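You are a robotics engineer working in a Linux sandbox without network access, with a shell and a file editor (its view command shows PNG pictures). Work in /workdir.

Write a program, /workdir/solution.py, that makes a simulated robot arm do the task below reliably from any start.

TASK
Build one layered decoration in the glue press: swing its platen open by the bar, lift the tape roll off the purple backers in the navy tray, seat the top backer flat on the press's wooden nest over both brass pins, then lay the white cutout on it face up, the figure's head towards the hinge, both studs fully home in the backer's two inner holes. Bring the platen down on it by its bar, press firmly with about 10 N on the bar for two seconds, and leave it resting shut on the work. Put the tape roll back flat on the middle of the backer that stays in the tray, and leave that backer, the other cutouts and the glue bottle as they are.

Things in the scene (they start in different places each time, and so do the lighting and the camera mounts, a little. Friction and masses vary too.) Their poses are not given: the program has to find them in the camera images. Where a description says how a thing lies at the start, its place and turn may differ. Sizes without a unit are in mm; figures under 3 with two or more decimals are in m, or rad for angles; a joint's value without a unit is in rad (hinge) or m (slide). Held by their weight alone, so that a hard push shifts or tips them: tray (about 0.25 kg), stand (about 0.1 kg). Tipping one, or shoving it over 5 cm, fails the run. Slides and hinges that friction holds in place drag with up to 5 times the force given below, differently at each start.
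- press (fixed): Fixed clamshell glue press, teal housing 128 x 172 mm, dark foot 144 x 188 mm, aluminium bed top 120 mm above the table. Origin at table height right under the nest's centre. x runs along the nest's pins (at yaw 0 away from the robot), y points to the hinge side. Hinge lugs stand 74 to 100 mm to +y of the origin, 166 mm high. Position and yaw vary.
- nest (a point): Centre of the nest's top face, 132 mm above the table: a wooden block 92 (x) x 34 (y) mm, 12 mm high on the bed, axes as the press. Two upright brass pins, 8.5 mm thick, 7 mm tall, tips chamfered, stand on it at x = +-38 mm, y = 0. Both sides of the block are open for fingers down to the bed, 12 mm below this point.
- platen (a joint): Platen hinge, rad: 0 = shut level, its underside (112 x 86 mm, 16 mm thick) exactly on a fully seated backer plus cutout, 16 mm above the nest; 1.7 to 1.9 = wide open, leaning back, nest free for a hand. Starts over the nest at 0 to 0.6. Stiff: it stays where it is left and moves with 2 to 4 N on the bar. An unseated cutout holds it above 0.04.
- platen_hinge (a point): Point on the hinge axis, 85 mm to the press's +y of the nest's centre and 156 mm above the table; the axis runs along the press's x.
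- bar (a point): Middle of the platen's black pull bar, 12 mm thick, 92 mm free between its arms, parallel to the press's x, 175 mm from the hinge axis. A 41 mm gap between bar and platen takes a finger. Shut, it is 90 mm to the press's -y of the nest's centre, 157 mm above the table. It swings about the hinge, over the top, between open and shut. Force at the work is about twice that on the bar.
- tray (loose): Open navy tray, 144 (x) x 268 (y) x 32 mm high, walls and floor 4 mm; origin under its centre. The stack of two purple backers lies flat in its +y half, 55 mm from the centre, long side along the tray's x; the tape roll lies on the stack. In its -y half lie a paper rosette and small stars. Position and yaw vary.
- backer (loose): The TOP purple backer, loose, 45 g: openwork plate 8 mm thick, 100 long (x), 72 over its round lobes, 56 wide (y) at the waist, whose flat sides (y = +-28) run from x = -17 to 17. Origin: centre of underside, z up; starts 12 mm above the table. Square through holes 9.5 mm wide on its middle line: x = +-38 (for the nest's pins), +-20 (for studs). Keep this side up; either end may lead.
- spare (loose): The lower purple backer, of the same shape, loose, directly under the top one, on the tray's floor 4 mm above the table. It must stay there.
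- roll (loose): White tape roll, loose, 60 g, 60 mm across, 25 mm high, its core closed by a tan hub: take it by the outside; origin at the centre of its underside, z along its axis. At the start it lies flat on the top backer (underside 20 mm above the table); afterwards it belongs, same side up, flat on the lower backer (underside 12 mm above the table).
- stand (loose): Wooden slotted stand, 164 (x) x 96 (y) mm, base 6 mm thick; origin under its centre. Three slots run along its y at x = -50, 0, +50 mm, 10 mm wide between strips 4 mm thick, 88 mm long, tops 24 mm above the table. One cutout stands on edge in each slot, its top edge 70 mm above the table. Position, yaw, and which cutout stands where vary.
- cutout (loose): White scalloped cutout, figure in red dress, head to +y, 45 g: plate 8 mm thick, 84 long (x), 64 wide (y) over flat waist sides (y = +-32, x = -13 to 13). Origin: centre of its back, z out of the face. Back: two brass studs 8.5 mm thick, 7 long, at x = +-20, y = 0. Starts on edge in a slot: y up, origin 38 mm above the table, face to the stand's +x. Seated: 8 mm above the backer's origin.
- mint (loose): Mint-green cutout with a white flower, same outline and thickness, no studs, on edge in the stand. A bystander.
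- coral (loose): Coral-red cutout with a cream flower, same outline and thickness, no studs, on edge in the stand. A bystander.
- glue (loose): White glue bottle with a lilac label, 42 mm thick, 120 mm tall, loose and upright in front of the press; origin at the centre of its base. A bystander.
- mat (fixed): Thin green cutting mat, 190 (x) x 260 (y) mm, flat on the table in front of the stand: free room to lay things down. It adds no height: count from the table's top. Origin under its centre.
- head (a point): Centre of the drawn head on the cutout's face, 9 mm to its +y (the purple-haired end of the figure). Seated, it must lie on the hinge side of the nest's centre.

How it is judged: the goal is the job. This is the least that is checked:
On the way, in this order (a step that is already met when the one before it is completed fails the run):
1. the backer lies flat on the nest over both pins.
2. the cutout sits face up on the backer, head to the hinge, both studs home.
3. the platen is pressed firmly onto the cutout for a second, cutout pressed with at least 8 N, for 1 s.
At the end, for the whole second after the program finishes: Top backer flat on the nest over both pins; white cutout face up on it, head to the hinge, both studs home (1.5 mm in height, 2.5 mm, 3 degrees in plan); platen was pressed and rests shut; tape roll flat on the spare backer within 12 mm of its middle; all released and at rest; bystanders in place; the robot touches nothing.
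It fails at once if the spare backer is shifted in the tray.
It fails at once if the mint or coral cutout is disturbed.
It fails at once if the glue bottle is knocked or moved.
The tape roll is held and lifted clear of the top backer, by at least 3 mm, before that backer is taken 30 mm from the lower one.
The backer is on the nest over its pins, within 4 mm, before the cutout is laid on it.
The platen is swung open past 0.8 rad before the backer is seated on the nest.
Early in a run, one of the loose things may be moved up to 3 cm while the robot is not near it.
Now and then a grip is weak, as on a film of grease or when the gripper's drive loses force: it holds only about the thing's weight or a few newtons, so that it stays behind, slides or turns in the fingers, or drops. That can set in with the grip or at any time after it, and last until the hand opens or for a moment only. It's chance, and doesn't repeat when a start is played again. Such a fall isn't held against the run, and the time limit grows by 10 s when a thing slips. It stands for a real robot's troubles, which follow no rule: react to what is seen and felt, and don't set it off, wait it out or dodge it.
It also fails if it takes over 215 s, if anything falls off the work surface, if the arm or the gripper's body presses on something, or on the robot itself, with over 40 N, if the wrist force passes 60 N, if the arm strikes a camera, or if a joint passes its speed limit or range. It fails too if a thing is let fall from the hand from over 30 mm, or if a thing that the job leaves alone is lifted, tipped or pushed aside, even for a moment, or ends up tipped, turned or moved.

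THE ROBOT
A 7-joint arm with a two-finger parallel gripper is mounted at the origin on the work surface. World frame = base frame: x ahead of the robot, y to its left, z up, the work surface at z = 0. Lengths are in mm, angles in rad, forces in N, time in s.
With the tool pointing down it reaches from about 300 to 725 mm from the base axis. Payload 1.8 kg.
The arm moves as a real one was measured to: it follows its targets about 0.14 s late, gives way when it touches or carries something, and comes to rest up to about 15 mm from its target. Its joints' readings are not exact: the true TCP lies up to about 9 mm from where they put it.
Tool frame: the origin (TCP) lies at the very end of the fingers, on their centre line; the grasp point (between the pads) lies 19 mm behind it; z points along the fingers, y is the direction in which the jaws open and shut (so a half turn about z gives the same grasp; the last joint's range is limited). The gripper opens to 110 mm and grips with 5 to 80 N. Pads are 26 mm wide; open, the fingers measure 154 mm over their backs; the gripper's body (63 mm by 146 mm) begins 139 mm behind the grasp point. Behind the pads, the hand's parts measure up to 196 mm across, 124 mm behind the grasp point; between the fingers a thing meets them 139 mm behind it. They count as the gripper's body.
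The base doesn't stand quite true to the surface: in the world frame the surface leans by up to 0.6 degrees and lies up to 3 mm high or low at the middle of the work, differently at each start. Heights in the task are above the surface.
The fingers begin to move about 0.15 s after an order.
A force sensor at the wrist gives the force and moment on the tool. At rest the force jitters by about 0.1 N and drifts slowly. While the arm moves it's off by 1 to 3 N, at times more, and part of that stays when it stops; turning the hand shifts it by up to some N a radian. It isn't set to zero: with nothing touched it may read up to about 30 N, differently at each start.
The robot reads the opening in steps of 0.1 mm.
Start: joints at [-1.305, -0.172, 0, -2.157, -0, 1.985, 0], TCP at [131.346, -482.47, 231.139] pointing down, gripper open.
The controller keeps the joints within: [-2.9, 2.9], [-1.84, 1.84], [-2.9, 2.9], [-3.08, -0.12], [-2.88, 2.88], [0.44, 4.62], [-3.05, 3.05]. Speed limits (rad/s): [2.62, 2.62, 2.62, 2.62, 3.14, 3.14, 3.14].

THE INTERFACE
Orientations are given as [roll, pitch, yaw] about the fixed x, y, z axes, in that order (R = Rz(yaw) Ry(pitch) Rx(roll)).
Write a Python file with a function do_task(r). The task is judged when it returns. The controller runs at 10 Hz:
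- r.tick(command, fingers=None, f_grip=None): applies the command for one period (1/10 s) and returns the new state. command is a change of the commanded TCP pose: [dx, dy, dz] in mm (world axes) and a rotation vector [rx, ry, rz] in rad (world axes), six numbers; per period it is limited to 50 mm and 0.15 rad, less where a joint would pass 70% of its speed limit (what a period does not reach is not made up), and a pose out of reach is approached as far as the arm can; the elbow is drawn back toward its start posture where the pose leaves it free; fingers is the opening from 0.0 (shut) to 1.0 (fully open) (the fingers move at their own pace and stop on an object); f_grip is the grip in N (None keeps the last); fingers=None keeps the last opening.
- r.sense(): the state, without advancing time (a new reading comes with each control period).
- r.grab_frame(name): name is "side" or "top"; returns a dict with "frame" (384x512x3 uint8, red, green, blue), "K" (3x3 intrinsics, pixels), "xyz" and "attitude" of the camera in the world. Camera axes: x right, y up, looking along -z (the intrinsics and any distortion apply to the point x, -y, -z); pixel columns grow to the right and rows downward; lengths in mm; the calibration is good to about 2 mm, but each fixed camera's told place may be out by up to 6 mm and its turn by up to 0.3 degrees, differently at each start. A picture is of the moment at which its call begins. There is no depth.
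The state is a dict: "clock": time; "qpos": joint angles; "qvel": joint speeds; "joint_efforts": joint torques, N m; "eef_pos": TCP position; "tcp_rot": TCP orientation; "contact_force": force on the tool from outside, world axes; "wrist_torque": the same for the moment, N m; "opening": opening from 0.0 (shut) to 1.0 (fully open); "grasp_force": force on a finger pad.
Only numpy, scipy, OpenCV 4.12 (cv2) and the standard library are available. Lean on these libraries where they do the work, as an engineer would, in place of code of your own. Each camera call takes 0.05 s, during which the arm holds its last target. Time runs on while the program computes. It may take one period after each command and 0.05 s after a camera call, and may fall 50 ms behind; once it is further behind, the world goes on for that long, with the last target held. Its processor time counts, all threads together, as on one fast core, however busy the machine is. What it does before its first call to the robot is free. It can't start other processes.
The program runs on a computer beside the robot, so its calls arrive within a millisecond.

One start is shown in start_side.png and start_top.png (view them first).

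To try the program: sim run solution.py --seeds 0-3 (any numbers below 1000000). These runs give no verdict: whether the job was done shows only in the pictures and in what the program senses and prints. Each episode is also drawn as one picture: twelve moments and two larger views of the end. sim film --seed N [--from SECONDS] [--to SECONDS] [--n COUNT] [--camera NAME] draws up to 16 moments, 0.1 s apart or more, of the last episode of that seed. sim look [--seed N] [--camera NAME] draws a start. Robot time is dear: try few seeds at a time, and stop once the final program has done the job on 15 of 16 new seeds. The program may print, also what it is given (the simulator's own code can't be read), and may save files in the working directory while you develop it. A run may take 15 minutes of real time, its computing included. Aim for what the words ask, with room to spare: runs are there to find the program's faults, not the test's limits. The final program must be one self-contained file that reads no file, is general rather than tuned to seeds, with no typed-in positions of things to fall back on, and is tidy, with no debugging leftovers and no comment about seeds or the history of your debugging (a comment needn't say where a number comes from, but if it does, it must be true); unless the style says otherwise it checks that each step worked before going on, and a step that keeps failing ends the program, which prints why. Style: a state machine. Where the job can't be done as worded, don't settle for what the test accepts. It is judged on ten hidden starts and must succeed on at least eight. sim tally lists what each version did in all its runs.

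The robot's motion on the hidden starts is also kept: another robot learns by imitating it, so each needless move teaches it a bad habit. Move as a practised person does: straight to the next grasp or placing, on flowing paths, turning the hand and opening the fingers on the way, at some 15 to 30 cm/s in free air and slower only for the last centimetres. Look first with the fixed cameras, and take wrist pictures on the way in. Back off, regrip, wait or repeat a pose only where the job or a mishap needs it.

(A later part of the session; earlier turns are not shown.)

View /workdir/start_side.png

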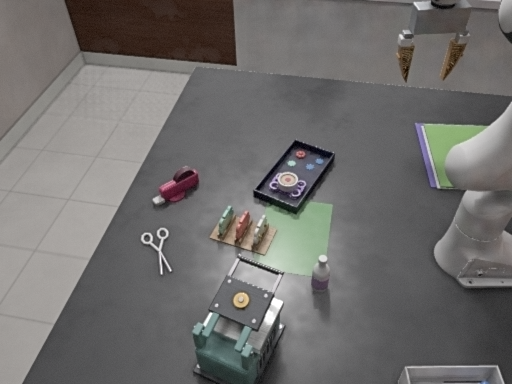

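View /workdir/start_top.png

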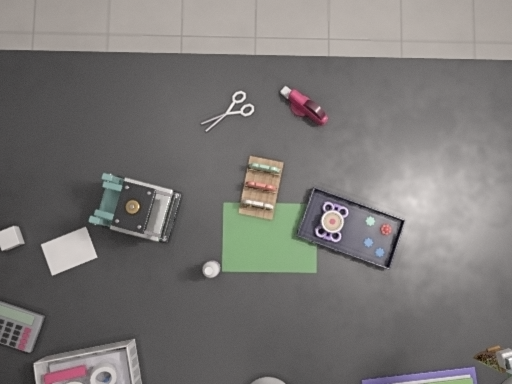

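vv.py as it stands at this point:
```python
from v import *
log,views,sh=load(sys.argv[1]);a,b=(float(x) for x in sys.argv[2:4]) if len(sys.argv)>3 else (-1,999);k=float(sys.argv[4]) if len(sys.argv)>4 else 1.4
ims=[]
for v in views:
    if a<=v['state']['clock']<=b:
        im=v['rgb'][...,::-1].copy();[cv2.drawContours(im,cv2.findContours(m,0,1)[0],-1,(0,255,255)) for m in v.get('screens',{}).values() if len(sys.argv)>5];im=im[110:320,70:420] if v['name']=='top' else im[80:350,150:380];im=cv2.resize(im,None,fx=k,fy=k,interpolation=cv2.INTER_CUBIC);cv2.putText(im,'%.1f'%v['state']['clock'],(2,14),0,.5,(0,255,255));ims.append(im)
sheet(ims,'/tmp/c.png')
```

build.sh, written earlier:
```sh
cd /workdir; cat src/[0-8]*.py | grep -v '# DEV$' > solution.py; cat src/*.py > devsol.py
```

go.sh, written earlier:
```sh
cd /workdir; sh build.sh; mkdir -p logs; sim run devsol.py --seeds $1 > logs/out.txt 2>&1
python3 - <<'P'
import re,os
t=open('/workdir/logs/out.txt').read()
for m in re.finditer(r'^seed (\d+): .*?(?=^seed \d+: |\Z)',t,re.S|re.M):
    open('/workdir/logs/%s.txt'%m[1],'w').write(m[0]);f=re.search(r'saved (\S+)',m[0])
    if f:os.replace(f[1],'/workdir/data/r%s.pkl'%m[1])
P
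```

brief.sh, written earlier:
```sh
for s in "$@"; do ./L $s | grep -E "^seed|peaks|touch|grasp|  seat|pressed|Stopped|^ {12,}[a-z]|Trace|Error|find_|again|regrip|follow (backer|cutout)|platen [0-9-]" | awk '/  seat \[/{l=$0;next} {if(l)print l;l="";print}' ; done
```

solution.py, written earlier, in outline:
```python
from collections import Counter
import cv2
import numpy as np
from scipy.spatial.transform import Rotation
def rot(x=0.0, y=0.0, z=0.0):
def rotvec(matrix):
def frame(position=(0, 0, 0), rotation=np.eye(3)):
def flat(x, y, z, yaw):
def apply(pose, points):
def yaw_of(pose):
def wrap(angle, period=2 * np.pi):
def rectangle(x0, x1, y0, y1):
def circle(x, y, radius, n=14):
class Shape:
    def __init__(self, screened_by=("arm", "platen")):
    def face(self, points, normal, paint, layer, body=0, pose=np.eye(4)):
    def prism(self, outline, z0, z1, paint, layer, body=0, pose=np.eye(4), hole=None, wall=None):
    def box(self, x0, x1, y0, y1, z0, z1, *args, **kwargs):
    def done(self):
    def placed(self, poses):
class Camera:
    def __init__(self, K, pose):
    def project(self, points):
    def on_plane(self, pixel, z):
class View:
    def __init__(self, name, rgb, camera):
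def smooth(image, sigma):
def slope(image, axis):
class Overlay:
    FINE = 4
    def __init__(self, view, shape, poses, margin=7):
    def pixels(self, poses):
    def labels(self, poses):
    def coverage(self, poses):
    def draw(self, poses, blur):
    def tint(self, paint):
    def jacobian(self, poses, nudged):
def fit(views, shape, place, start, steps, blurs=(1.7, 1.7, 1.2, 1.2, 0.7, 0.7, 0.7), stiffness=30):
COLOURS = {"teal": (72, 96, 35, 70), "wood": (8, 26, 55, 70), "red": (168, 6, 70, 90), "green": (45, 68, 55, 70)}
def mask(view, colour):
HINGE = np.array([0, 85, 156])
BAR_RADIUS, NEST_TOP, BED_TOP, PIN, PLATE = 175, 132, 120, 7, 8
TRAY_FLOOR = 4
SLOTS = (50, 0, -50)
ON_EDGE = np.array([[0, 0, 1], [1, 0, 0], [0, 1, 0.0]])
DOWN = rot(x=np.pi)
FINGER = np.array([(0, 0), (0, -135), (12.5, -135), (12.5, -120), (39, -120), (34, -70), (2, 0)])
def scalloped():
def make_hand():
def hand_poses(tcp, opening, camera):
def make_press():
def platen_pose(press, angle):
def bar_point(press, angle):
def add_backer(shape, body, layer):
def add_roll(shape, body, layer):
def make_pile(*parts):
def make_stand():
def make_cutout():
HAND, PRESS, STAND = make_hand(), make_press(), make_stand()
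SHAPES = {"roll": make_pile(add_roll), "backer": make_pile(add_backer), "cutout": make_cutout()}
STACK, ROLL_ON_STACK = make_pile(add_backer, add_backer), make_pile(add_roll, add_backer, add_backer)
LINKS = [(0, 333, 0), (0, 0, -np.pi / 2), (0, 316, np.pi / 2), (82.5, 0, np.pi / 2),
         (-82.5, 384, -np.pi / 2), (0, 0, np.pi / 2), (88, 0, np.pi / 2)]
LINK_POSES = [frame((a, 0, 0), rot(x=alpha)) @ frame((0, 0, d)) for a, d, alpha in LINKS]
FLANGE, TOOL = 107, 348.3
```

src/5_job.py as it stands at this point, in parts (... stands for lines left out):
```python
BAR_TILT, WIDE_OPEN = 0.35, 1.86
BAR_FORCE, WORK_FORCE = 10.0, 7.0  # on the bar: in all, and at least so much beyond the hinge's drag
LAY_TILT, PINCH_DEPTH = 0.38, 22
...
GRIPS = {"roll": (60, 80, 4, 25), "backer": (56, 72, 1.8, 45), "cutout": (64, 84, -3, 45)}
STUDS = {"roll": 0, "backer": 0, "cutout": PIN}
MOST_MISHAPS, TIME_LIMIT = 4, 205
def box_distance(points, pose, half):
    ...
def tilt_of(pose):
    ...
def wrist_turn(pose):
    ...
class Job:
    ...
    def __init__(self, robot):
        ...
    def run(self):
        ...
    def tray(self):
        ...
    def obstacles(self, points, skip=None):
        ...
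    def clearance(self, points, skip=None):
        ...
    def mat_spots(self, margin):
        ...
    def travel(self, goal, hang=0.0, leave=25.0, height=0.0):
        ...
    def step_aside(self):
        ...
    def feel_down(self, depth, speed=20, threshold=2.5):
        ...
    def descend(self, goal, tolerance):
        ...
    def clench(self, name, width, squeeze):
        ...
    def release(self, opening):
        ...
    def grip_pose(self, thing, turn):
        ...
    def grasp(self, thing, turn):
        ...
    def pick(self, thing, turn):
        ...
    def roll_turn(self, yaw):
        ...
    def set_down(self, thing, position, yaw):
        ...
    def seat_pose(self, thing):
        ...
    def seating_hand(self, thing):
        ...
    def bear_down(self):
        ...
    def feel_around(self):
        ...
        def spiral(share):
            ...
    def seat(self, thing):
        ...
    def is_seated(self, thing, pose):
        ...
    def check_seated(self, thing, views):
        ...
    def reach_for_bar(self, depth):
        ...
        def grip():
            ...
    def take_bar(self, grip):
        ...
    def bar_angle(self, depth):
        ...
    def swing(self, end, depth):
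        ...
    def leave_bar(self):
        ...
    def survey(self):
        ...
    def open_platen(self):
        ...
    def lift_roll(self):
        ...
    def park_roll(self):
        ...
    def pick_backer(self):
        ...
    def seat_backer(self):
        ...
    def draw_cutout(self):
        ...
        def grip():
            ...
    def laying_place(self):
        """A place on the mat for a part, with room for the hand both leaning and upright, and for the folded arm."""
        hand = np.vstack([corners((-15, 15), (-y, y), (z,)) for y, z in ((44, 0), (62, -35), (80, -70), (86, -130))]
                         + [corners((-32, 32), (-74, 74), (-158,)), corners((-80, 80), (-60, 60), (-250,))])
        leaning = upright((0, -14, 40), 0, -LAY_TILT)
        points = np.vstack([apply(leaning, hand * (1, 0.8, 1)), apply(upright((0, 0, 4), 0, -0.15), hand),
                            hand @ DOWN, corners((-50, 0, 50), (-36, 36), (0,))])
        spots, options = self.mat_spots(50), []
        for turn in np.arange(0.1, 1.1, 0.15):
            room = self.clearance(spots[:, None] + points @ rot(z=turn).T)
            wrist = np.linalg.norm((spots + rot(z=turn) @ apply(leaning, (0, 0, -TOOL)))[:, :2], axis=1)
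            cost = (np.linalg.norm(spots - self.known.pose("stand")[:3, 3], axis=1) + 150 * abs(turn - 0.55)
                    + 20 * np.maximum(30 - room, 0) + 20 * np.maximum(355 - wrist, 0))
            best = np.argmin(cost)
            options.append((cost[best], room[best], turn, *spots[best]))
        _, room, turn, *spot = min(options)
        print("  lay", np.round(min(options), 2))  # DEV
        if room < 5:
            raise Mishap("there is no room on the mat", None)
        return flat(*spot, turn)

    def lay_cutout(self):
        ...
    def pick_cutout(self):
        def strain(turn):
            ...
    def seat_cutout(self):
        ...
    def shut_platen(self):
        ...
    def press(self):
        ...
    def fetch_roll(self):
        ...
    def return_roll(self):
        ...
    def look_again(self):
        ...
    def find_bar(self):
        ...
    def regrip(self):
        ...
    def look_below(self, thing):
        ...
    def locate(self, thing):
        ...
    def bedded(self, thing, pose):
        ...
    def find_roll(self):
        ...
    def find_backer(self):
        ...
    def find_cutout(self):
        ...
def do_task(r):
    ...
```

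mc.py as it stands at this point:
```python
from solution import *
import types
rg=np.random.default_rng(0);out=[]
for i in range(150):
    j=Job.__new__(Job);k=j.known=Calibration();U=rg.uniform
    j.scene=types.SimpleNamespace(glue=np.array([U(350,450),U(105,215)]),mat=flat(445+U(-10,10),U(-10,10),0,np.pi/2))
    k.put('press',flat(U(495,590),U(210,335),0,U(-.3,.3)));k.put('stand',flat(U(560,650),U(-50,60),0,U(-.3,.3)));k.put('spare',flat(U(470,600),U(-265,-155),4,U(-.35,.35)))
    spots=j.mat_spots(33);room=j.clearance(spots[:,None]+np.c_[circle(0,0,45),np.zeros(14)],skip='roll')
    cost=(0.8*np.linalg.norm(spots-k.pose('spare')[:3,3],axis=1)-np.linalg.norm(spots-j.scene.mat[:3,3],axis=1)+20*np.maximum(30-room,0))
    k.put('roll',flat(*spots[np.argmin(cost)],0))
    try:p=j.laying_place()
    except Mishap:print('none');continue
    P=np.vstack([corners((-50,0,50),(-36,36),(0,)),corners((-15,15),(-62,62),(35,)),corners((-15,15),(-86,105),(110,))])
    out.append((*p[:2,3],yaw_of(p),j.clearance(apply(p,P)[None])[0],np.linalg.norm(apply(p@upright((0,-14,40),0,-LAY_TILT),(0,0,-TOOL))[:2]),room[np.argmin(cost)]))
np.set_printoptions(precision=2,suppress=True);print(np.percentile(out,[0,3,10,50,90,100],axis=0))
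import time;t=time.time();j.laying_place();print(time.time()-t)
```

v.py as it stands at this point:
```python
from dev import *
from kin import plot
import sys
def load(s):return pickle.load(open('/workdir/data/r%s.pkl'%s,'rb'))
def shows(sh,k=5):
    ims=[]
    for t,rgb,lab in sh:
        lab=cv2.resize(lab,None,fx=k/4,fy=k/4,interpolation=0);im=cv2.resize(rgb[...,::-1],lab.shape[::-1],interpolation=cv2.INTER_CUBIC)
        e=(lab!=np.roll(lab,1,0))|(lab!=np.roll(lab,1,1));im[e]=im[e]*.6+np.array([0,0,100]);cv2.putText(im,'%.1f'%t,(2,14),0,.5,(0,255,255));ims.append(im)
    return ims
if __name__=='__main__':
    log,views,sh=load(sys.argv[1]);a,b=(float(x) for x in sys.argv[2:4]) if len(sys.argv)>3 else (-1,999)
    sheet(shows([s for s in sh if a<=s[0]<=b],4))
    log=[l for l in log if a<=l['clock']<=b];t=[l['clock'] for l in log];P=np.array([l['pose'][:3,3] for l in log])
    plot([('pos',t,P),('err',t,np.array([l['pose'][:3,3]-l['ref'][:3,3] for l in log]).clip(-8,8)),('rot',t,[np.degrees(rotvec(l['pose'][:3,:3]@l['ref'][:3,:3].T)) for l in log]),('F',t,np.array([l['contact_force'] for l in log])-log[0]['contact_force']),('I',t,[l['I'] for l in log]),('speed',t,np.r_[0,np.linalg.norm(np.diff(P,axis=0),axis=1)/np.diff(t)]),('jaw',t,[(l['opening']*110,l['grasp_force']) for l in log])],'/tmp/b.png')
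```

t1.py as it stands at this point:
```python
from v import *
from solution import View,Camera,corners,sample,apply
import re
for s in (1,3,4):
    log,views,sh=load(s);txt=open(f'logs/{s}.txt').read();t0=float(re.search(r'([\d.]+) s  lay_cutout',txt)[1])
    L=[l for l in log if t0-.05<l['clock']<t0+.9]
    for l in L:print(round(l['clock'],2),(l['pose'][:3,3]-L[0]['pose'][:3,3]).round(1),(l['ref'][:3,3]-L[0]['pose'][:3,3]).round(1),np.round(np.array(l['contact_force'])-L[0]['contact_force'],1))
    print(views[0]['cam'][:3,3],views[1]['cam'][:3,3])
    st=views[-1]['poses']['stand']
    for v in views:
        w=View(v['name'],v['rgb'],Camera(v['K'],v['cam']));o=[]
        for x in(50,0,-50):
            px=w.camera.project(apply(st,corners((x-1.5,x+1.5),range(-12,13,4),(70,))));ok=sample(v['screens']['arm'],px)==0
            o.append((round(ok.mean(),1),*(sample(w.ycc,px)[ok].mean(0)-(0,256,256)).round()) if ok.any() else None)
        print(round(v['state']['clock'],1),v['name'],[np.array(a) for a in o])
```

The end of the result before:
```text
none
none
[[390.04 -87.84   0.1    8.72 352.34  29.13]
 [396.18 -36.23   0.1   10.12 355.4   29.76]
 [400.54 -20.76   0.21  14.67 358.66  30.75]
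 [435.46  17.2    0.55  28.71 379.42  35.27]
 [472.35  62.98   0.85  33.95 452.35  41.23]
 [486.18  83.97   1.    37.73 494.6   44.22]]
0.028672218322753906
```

```bash
cd /workdir && sed -i 's/np.maximum(355 - wrist, 0)/np.maximum(340 - wrist, 0)/' src/5_job.py && sh build.sh && sed -i "s/print('none')/print('none',j.scene.glue,[k.pose(n)[:2,3].round() for n in ('press','stand','spare','roll')])/" mc.py && python3 mc.py; python3 - <<'E'
exec(open('/workdir/ik.py').read().split('for P,yaw')[0])
for P in((385,0),(420,0),(450,50)):
  for turn in(.2,.55,1.):
    R=rot(z=turn)@rot(x=-.38)@D;p=np.r_[P,39]+rot(z=turn)@[0,-14,0];print(P,turn,np.linalg.norm((p-348*R[:,2])[:2]).round(),*ik(p,R))
print(ik(np.array([310,-50,210.]),D))
E
```

```text
none [437.64842308 111.44248383] [array([538., 310.]), array([565.,  -5.]), array([ 482., -201.]), array([380., -35.])]
[[390.04 -54.91   0.1    8.97 336.74  29.13]
 [393.91 -39.29   0.1   11.   340.75  29.77]
 [399.36 -20.09   0.37  15.61 345.21  30.75]
 [431.58  17.08   0.55  29.18 373.86  35.26]
 [472.31  61.66   1.    34.1  443.55  41.19]
 [486.18  88.26   1.    37.73 494.6   44.22]]
0.0254976749420166
(385, 0) 0.2 379.0 [ 0.19 -0.18  0.   -2.75 -0.64  2.47  0.52] 1.8699056329937115e-13
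(385, 0) 0.55 339.0 [ 0.13 -0.26  0.   -2.86 -0.78  2.64  0.27] 1.4391779572896077e-13
(385, 0) 1.0 295.0 [-0.02 -0.32  0.   -2.98 -0.91  2.89 -0.16] 1.165681306894467e-13
(420, 0) 0.2 413.0 [ 0.18 -0.08  0.   -2.65 -0.64  2.47  0.5 ] 1.9539925233402755e-14
(420, 0) 0.55 373.0 [ 0.12 -0.16  0.   -2.76 -0.78  2.64  0.25] 1.3782514501251925e-13
(420, 0) 1.0 329.0 [-0.02 -0.21  0.   -2.87 -0.91  2.89 -0.15] 1.2968925691905707e-13
(450, 50) 0.2 457.0 [ 0.29  0.02  0.   -2.51 -0.59  2.41  0.55] 1.2245271775849237e-13
(450, 50) 0.55 417.0 [ 0.25 -0.05  0.   -2.63 -0.72  2.58  0.31] 1.7577856506325393e-13
(450, 50) 1.0 371.0 [ 0.13 -0.11  0.   -2.75 -0.87  2.82 -0.06] 1.1390866590859186e-13
(array([-0.16, -0.78,  0.  , -2.71, -0.  ,  1.93, -0.16]), np.float64(8.038873388460928e-14))
```

```bash
cd /workdir && sed -i 's/if room < 5:/if room < 2:/' src/5_job.py && sed -i 's/follow (backer|cutout)/follow (backer|cutout)|seated\\?|  lay |search/' brief.sh && sh go.sh 2 && sh brief.sh 2; sh go.sh 5; sh brief.sh 5
```

```text
seed 2: ran (60.01 s, 2.21 s of it while the program computed)
  peaks (forces smoothed over 0.04 s; joint_speed as a share of its limit): {'wrist_N': 14.27, 'joint_speed': 0.55}
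    platen 0.014 [((0.96), (1.0)), ((0.94), (1.0))]
    touch [ 595.3 -220.4   20.1] 5.6 1.1
    grasp [ 0.15 -0.03  3.93]
    platen 1.835 [((0.96), (1.0)), ((0.92), (1.0))]
    touch [422.5 -97.6   3.3] 12.7 0.4
    follow backer side [ 0.78  0.83  0.    0.    0.   -0.  ] 0.91 1.0
    follow backer top [-0.51 -1.44  0.    0.    0.    0.  ] 0.91 1.0
    grasp [ 0.   -0.05  1.55]
     21.1 s  seat_backer
    touch [497.1 217.5 135.6] 6.1 1.3
      seat [ 0.231  0.194  1.9   -0.001 -0.001  0.   ] [-2.5 -2.1  4.2]
    follow backer side [ 0.96  1.72  0.    0.    0.   -0.01] 0.76 0.6
    follow backer top [-0.13 -0.83  0.    0.    0.    0.02] 0.77 1.0
    seated? backer [1.  1.7 0. ] -0.005
    seated? backer [0.8 0.9 0. ] 0.01
      lay [329.67  23.48   0.7  406.96  11.3    0.  ]
    touch [420.1  -2.1  39.9] 3.1 0.5
    follow cutout side [ 8.11 -6.22  0.    0.    0.    0.01] 0.92 0.77
    grasp [-0.45 -0.08 -3.16]
     36.0 s  seat_cutout
    touch [497.3 216.7 138.7] 3.0 1.0
      seat [ 0.405  0.146 -0.067 -0.    -0.001  0.001] [-1.6 -1.9  2.7]
    follow cutout side [ 0.76 -1.09  0.    0.    0.   -0.01] 0.86 0.65
    follow cutout top [-0.48 -0.5   0.    0.    0.    0.01] 0.72 0.9
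    seated? cutout [ 0.8 -1.1  0. ] -0.011
    seated? cutout [ 0.3 -1.6  0. ] -0.001
             pressed with 10.8 N, the hinge's drag being 3.8 N
    grasp [-0.18  0.17  3.85]
    follow backer side [-3.15 -0.69  0.    0.    0.   -0.01] 0.9 0.99
    follow backer top [ 0.14 -1.13  0.    0.    0.    0.  ] 0.89 1.0
    platen 0.005 [((0.96), (1.0)), ((0.94), (1.0))]
    touch [ 588.4 -223.3   15.8] 2.7 2.3
    The decoration is pressed and the roll is back.
seed 2 drawn, picture: /workdir/pics/film_19_2.png
seed 5: ran (87.91 s, 3.26 s of it while the program computed)
  peaks (forces smoothed over 0.04 s; joint_speed as a share of its limit): {'wrist_N': 14.12, 'joint_speed': 0.56}
    platen 0.56 [((0.97), (1.0)), ((0.95), (1.0))]
    touch [ 485.6 -194.    18.5] 5.7 1.5
    grasp [0.13 0.13 3.38]
    platen 1.856 [((0.97), (1.0)), ((0.93), (1.0))]
    touch [382.5 -27.7   4.1] 4.5 0.3
    follow backer side [1.31 0.11 0.   0.   0.   0.01] 0.89 0.52
    follow backer top [-0.48 -0.88  0.    0.    0.   -0.  ] 0.84 1.0
    grasp [-0.2  -0.04  1.49]
     20.6 s  seat_backer
    touch [583.1 274.2 138. ] 4.7 0.7
      seat [-0.489  1.018  4.43  -0.002  0.001  0.005] [ 0.4 -6.2  6.3]
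    follow backer side [ 0.34  0.95  0.    0.    0.   -0.  ] 0.84 0.82
    follow backer top [0.64 0.16 0.   0.   0.   0.  ] 0.86 1.0
    seated? backer [0.3 0.9 0. ] -0.0
    seated? backer [1.  1.1 0. ] 0.001
      lay [378.46  22.81   0.1  489.7   47.59   0.  ]
    touch [492.2  27.6  39.5] 6.8 0.2
    follow cutout side [-3.51 -6.43  0.    0.    0.   -0.04] 0.0 0.37
             the cutout does not lie where it was laid
     36.1 s  find_cutout
    follow cutout side [-3.04 -6.9   0.    0.    0.   -0.04] 0.0 0.36
    search [487.7  42.5   8.5] [0.06 0.   0.11] [0.93 0.94]
    search [487.8  41.9   6.8] [-0.02 -0.    0.11] [0.93 0.94]
    search [487.7  42.7   9.4] [0.1  0.01 0.11] [0.93 0.94]
    grasp [-0.16  0.5  -3.4 ]
     42.1 s  seat_cutout
    touch [583.3 274.9 143.6] 3.9 1.7
      seat [ 0.444  0.939  3.757 -0.     0.    -0.   ] [ 0.7 -5.8  5.8]
             the cutout does not go home
     54.7 s  regrip
      lay [376.88  22.89   0.1  489.7   47.59   0.  ]
    touch [490.5  47.9   5.9] 9.4 1.0
     57.7 s  find_cutout
    follow cutout side [-1.11 -0.56  0.    0.    0.   -0.02] 0.0 0.45
    search [490.7  46.5   5.4] [-0.07  0.    0.1 ] [0.94 0.93]
    search [490.7  46.6   5.4] [-0.07  0.    0.1 ] [0.93 0.93]
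    search [490.7  46.7   5.9] [-0.06  0.01  0.1 ] [0.94 0.93]
    grasp [ 0.04  0.38 -3.35]
     63.2 s  seat_cutout
    touch [583.2 274.1 139.4] 4.2 3.5
      seat [ 0.657  0.387 -0.429  0.     0.    -0.   ] [ 0.7 -5.8  5.9]
    follow cutout side [ 0.82  0.45  0.    0.    0.   -0.  ] 0.94 0.86
    follow cutout top [0.17 1.24 0.   0.   0.   0.01] 0.93 0.9
    seated? cutout [0.8 0.5 0. ] -0.001
    seated? cutout [1.  1.7 0. ] 0.008
             pressed with 12.1 N, the hinge's drag being 5.2 N
    grasp [-0.15  0.34  3.71]
    follow backer side [-2.17 -1.15  0.    0.    0.   -0.03] 0.87 0.48
    follow backer top [-0.24 -0.92  0.    0.    0.   -0.  ] 0.81 1.0
    platen 0.014 [((0.97), (1.0)), ((0.95), (1.0))]
    touch [ 484.9 -197.5   15. ] 14.6 -0.1
    The decoration is pressed and the roll is back.
seed 5 drawn, picture: /workdir/pics/film_20_5.png
```

```bash
cd /workdir && ./L 5 | sed -n '/ seat_backer/,/regrip/p' | grep -v update | cut -c1-150 | awk '/spiral/{n++; if(n%3)next}1'; ./L 5 | grep -B1 -A1 -E "touch" | head -12; sim film --seed 2 --from 33 --to 36 --n 12 --camera side
```

```bash
cd /workdir && python3 v.py 2; python3 vv.py 5 34 60 2.5
```

```text
     20.6 s  seat_backer
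    hand [583. 265. 160.] [0.4 2.1] 0.88 1.0
    touch [583.1 274.2 138. ] 4.7 0.7
      seat [-0.116  0.885  4.295  0.001 -0.     0.   ] [-1.6 -6.8  8.3]
      seat [-0.169  0.884  4.216  0.    -0.     0.   ] [-1.8 -7.2 10.7]
      seat [-0.179  0.894  4.243 -0.    -0.     0.   ] [-1.4 -7.1 10.1]
      seat [-0.195  0.885  4.255 -0.    -0.     0.   ] [-1.1 -6.9  9.6]
      spiral [-0.14  1.19  4.45  0.   -0.    0.01] [-1.1  0.4] [ 0.6 -5.4  3.5]
      spiral [-0.12  1.14  4.48  0.    0.    0.01] [ 0.9 -0.3] [ 0.2 -5.2  2.7]
      spiral [-0.08  1.24  4.54 -0.    0.   -0.01] [1.6 1.8] [-0.5 -6.2  3.2]
      spiral [-0.09  1.38  4.54 -0.    0.   -0.01] [-0.2  3.2] [-0.2 -6.4  3.7]
      spiral [-0.14  1.62  4.53 -0.   -0.    0.01] [-2.3  2.4] [ 0.9 -6.3  3.1]
      spiral [-0.47  1.35  4.48  0.   -0.    0.01] [-2.9  0.1] [ 1.5 -5.2  3.1]
      spiral [-0.75  0.95  4.44  0.   -0.   -0.01] [-1.7 -1.8] [ 1.7 -4.1  3.3]
      spiral [-0.67  1.01  4.5   0.   -0.   -0.01] [ 0.6 -2.3] [ 0.5 -3.4  2.3]
      seat [-0.497  0.909  4.443  0.001  0.003  0.004] [ 0.4 -5.2  4.6]
      seat [-0.526  0.977  4.4   -0.     0.002  0.005] [ 0.3 -5.6  6.5]
      seat [-0.49   1.03   4.416 -0.002  0.002  0.005] [ 0.1 -6.   6.5]
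      seat [-0.489  1.018  4.43  -0.002  0.001  0.005] [ 0.4 -6.2  6.3]
     27.9 s  draw_cutout
    follow stand [-0.942 -0.396  0.     0.     0.    -0.003] 0.92 1.0
    stand [('top', ([640.7, -21.8,   0. ]), (-0.224))]
    hand [642. -19.  99.] [ 0.4 -1.7] 0.81 1.0
    follow stand [-0.007 -0.049  0.     0.     0.     0.006] 0.95 0.94
    stand [('side', ([641.7, -21.8,   0. ]), (-0.216))]
    follow backer side [ 0.34  0.95  0.    0.    0.   -0.  ] 0.84 0.82
    follow backer top [0.64 0.16 0.   0.   0.   0.  ] 0.86 1.0
    seated? backer [0.3 0.9 0. ] -0.0
    seated? backer [1.  1.1 0. ] 0.001
    clench 6.6 25.0
     31.9 s  lay_cutout
      lay [378.46  22.81   0.1  489.7   47.59   0.  ]
    touch [492.2  27.6  39.5] 6.8 0.2
    hand [489.  48.  14.] [-0.7 -0.1] 0.69 1.0
    follow cutout side [-3.51 -6.43  0.    0.    0.   -0.04] 0.0 0.37
             the cutout does not lie where it was laid
     36.1 s  find_cutout
    follow cutout side [-3.04 -6.9   0.    0.    0.   -0.04] 0.0 0.36
    search [487.7  42.5   8.5] [0.06 0.   0.11] [0.93 0.94]
    search [487.8  41.9   6.8] [-0.02 -0.    0.11] [0.93 0.94]
    search [487.7  42.7   9.4] [0.1  0.01 0.11] [0.93 0.94]
     38.4 s  pick_cutout
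    hand [480.  36.  47.] [0.8 0.9] 0.76 1.0
    clench 60.5 45.0
    grasp [-0.16  0.5  -3.4 ]
     42.1 s  seat_cutout
    hand [580. 266. 166.] [0.1 0.6] 0.86 1.0
    touch [583.3 274.9 143.6] 3.9 1.7
      seat [ 0.549  0.947  3.802  0.002 -0.002  0.   ] [-0.2 -5.9  4.7]
      seat [ 0.44   0.906  3.739  0.001 -0.002  0.   ] [ 1.1 -5.8  6. ]
      seat [ 0.445  0.925  3.759  0.    -0.001 -0.   ] [ 1.1 -5.7  6. ]
      seat [ 0.444  0.939  3.757 -0.     0.    -0.   ] [ 0.7 -5.8  5.8]
      spiral [ 0.45  0.96  3.79 -0.    0.    0.  ] [0.4 1.4] [ 1.  -6.1  5.4]
      spiral [0.6  1.07 3.87 0.   0.   0.01] [-0.  -0.3] [ 0.6 -5.4  3.4]
      spiral [ 0.66  1.04  3.9   0.    0.   -0.  ] [2.1 0.3] [ 0.2 -5.5  2.9]
      spiral [ 0.74  1.22  3.93 -0.    0.   -0.01] [1.8 2.5] [ 0.2 -6.4  3.4]
      spiral [ 1.02  2.09  3.84 -0.   -0.   -0.  ] [-0.4  3.2] [ 1.1 -6.4  3.1]
      spiral [ 0.8   1.95  3.84  0.   -0.    0.01] [-2.1  1.7] [ 1.7 -6.2  2.7]
      spiral [-0.53  1.58  3.82  0.   -0.    0.  ] [-2.1 -0.6] [ 2.  -5.   3.1]
      spiral [-0.55  0.96  3.78  0.   -0.   -0.01] [-0.3 -2.2] [ 1.1 -4.2  3.7]
      spiral [-0.29  0.31  3.92  0.    0.   -0.  ] [ 2.  -2.1] [ 0.3 -3.2  2.7]
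      spiral [0.8  0.52 3.96 0.   0.   0.01] [ 3.7 -0.5] [-0.7 -4.2  3. ]
      spiral [ 1.77  0.65  4.   -0.    0.    0.01] [4.1 1.8] [-1.6 -5.4  3.7]
      spiral [ 1.7   0.93  4.01 -0.    0.   -0.01] [3.  3.9] [-1.2 -6.5  3.2]
      spiral [ 1.7   1.73  3.93 -0.    0.   -0.01] [1. 5.] [ 0.  -6.7  3.3]
      spiral [ 1.63  2.43  3.83 -0.   -0.    0.01] [-1.4  4.8] [ 1.5 -7.9  3.2]
      spiral [ 0.26  2.43  3.84  0.   -0.    0.01] [-3.3  3.4] [ 1.9 -7.2  2.9]
      spiral [-0.78  2.47  3.84  0.   -0.01 -0.01] [-4.2  1.2] [ 3.4 -5.6  2. ]
      spiral [-0.85  2.12  3.83  0.   -0.01 -0.01] [-3.9 -1.1] [ 3.7 -4.1  1.7]
      spiral [-0.99  0.42  3.9   0.01 -0.    0.01] [-2.5 -3. ] [ 4.1 -2.7  1.2]
      spiral [-0.89  0.26  3.91  0.01 -0.    0.01] [-0.4 -4.1] [ 2.7 -1.2  1. ]
      spiral [-0.74  0.    3.92  0.    0.   -0.  ] [ 2. -4.] [ 0.7 -1.4  2.1]
      spiral [-0.51 -0.02  3.99  0.    0.01 -0.01] [ 4.1 -2.9] [-0.4 -1.3  2.7]
      spiral [1.61 0.06 3.99 0.   0.01 0.  ] [ 5.5 -1.1] [-1.1 -2.8  2.9]
      spiral [ 1.95  0.27  4.   -0.    0.01  0.01] [6.  1.3] [-3.2 -3.7  3.8]
      spiral [ 2.01  0.47  4.03 -0.    0.01 -0.  ] [5.5 3.6] [-3.4 -5.5  3.9]
      spiral [ 2.02  0.82  4.07 -0.    0.01 -0.01] [4.1 5.5] [-2.9 -6.4  4.4]
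      spiral [ 1.89  1.79  4.07 -0.01  0.    0.  ] [2.  6.7] [-1.  -7.   1.7]
      spiral [ 1.88  2.38  3.94 -0.01  0.    0.01] [-0.3  6.9] [-0.6 -8.4  4.1]
      spiral [ 1.61  2.76  3.86 -0.   -0.   -0.  ] [-2.6  6.3] [ 0.9 -8.7  3.9]
      spiral [ 0.65  2.78  3.85 -0.   -0.01 -0.01] [-4.5  4.9] [ 2.1 -8.1  3.1]
      spiral [-0.81  2.8   3.85 -0.   -0.01 -0.  ] [-5.7  2.8] [ 4.3 -6.8  2. ]
      spiral [-1.02  2.54  3.89 -0.   -0.01  0.01] [-6.1  0.9] [ 5.5 -6.8  1.4]
             the cutout does not go home
     54.7 s  regrip
      update [ 0.27 -0.42] [0.62 0.66]
    touch [ 485.6 -194.    18.5] 5.7 1.5
      update [-1.45] [2.41]
--
     14.7 s  park_roll
    touch [382.5 -27.7   4.1] 4.5 0.3
      update [0.77] [1.14]
--
      update [-0.17  1.02] [0.5 0.7]
    touch [583.1 274.2 138. ] 4.7 0.7
      seat [-0.116  0.885  4.295  0.001 -0.     0.   ] [-1.6 -6.8  8.3]
--
picture: /workdir/pics/part_2_2.png
```

View /workdir/pics/part_2_2.png

View /tmp/b.png

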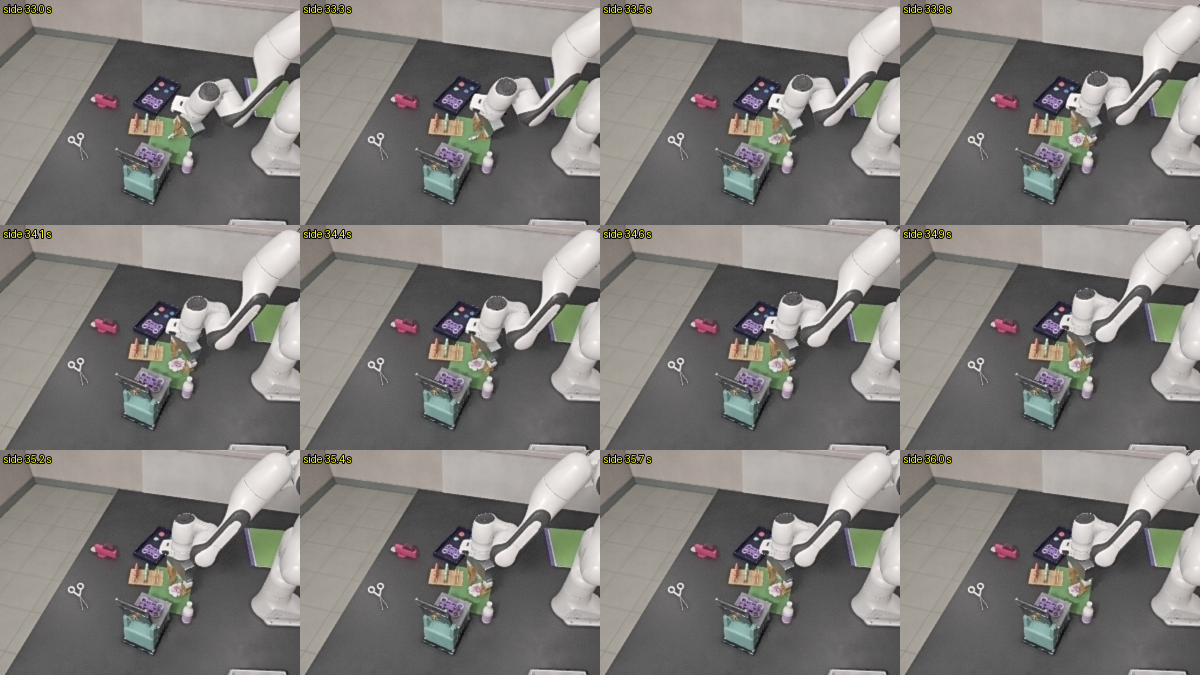

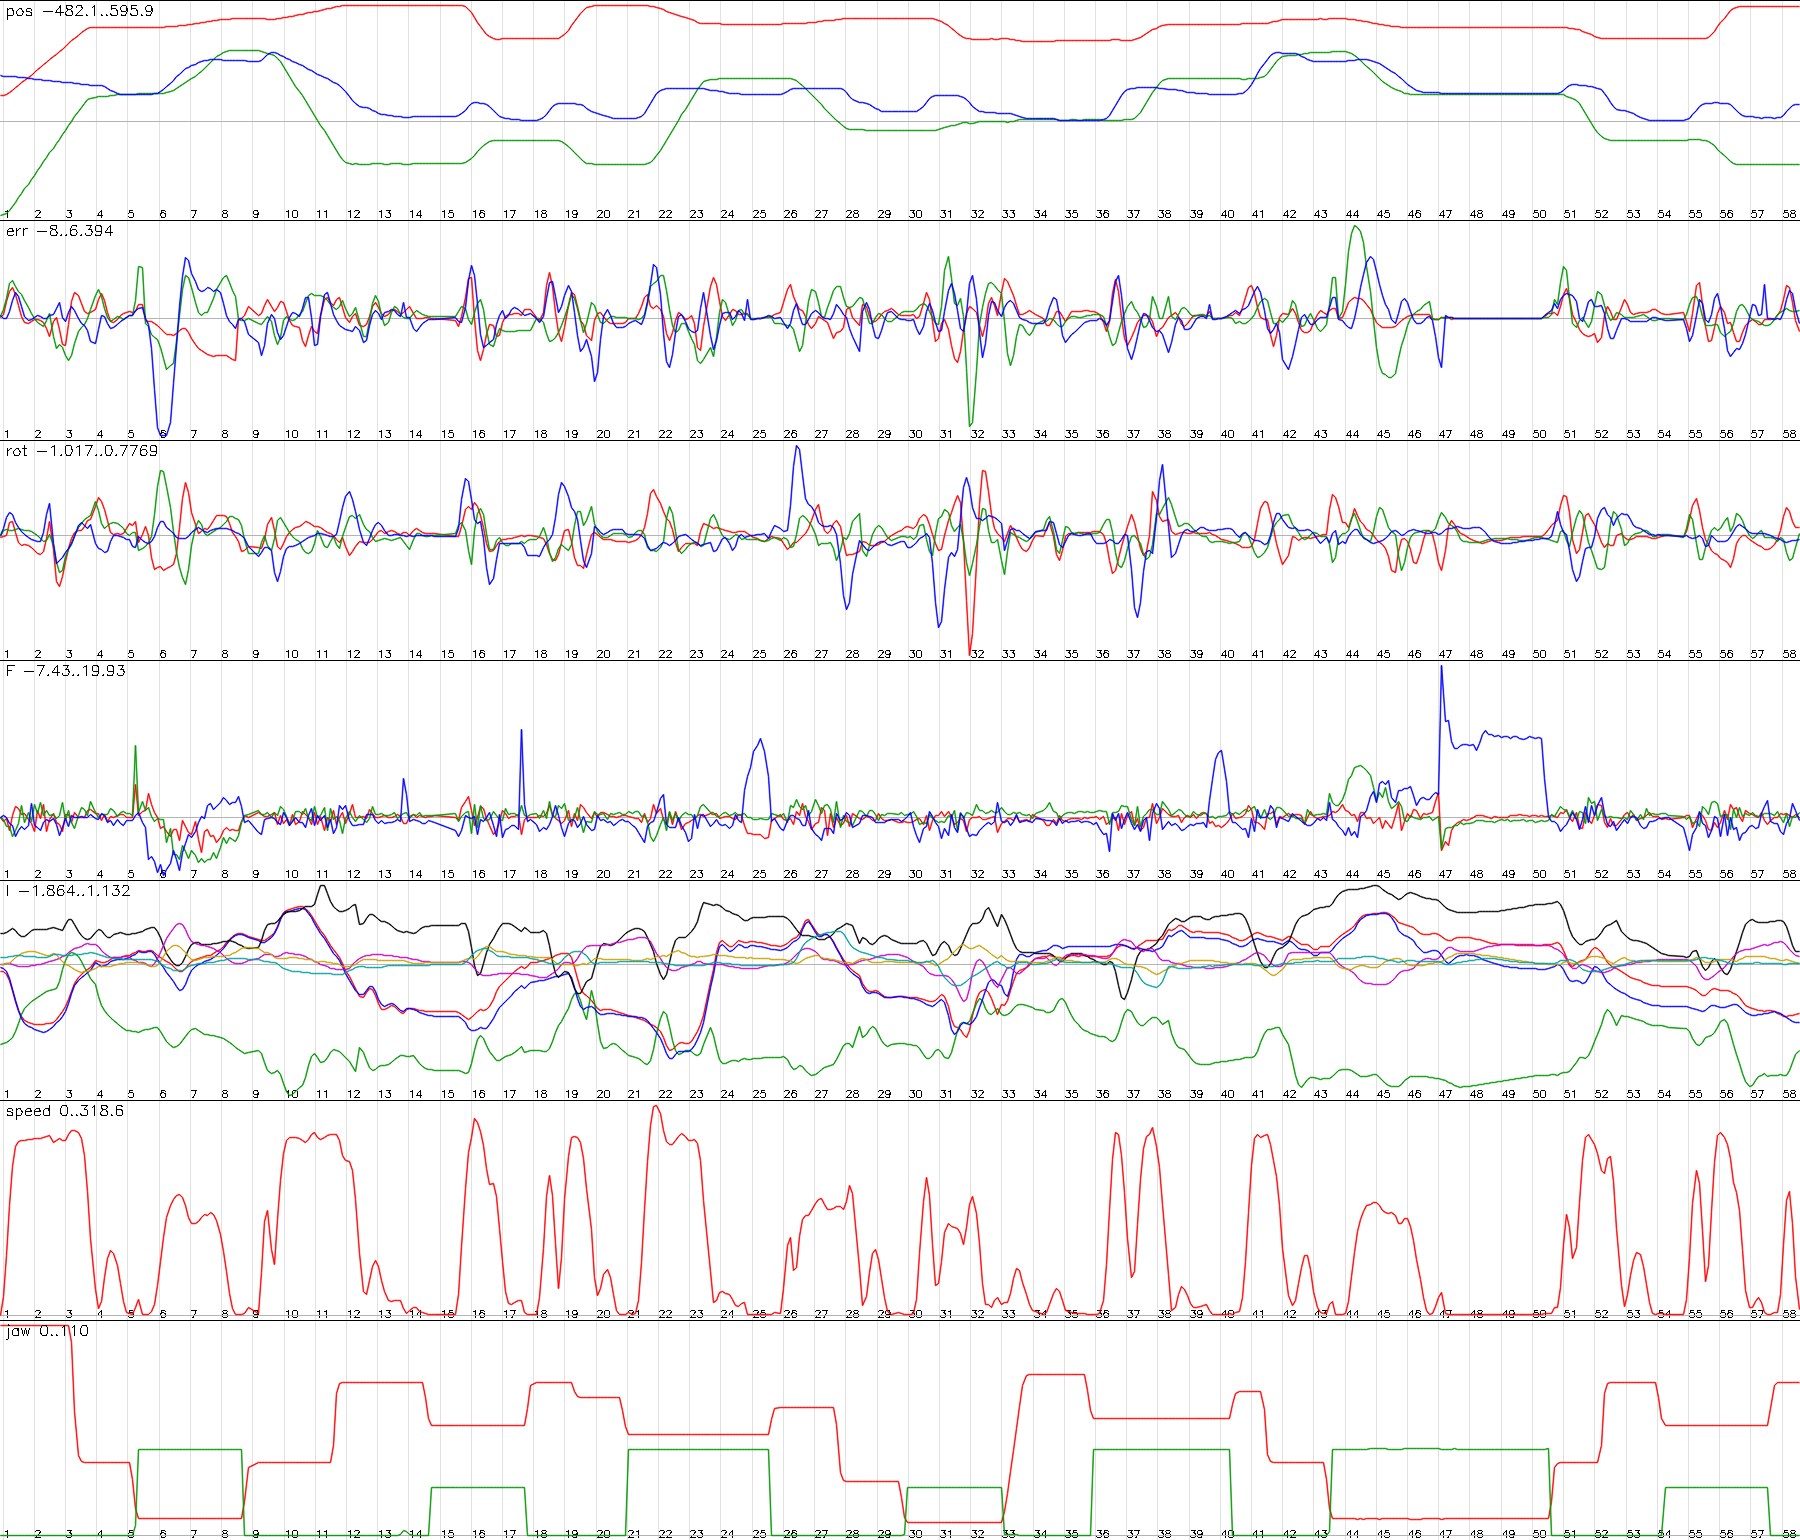

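```bash
cd /workdir && cat > circ.py <<'E'
import pickle,sys,re,numpy as np
from solution import *
from scipy.optimize import least_squares
np.set_printoptions(precision=2,suppress=True,linewidth=200)
for s in sys.argv[1:]:
    log,views,sh=pickle.load(open('data/r%s.pkl'%s,'rb'));txt=open(f'logs/{s}.txt').read()
    t1=float(re.search(r'([\d.]+) s  draw_cutout',txt)[1]);c=Calibration()
    v=[v for v in views if v['state']['clock']<t1 and v['name']=='side'][-1];c.x=v['x'];press=v['poses']['press'];inv=np.linalg.inv(press)
    seat=(inv@c.tcp(np.array(v['state']['qpos'])))[:3,3]-(0,0,133.6)
    L=[l for l in log if l['clock']<11 and l['grasp_force']>30]
    P=np.array([apply(inv@c.tcp(np.array(l['qpos'])),(0,0,-25))-HINGE for l in L])[2:,1:]
    r=least_squares(lambda x:np.linalg.norm(P-x,axis=1)-175,[0,0]);ax=np.array([np.cos(.35),np.sin(.35)])
    a0=float(re.search(r'platen (-?[\d.]+)',txt)[1]);b0=(bar_point(np.eye(4),a0)-HINGE)[1:]
    print(s,'seat',seat,'along jaw %.1f'%(seat[1:]@ax),'circle',r.x,'%.1f'%(r.x@ax),'rms %.2f'%r.fun.std(),'first %.1f'%((P[0]-b0)@ax),round(a0,2),c.x[19:22]*(1,500,500))
E
python3 circ.py 0 1 2 3 4 5; ./L 4 | grep spiral | awk 'NR%2'
```

```text
      spiral [ 1.06 -0.19  7.61  0.   -0.    0.  ] [0.9 0.2] [-5.2 -1.2  4.1]
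      spiral [ 1.11 -0.22  7.74 -0.   -0.    0.01] [ 0.  -0.8] [-5.2 -0.4  2.8]
      spiral [ 1.17 -0.27  7.7   0.    0.    0.01] [ 1.2 -1.7] [-5.7 -0.5  3.6]
      spiral [ 1.42 -0.45  7.85  0.    0.   -0.  ] [ 2.6 -0.9] [-5.4 -0.6  2.1]
      spiral [ 1.69 -0.4   7.88 -0.    0.   -0.01] [2.7 0.7] [-5.4 -0.6  2.9]
      spiral [ 1.67 -0.32  7.81 -0.    0.   -0.01] [1.7 1.9] [-5.3 -1.8  3.9]
      spiral [ 1.79  0.19  7.82 -0.   -0.   -0.  ] [0.1 2. ] [-4.8 -1.5  2.5]
      spiral [ 1.43  0.78  7.66 -0.   -0.    0.01] [-1.2  1.2] [-3.8 -1.3  2.2]
      spiral [-0.28  1.54  6.64  0.   -0.    0.01] [-1.8 -0.2] [-3.5  0.  -0.1]
Traceback (most recent call last):
  File "/workdir/circ.py", line 8, in <module>
    v=[v for v in views if v['state']['clock']<t1 and v['name']=='side'][-1];c.x=v['x'];press=v['poses']['press'];inv=np.linalg.inv(press)
                                                                                              ~^^^^^^^^^
KeyError: 'poses'
```

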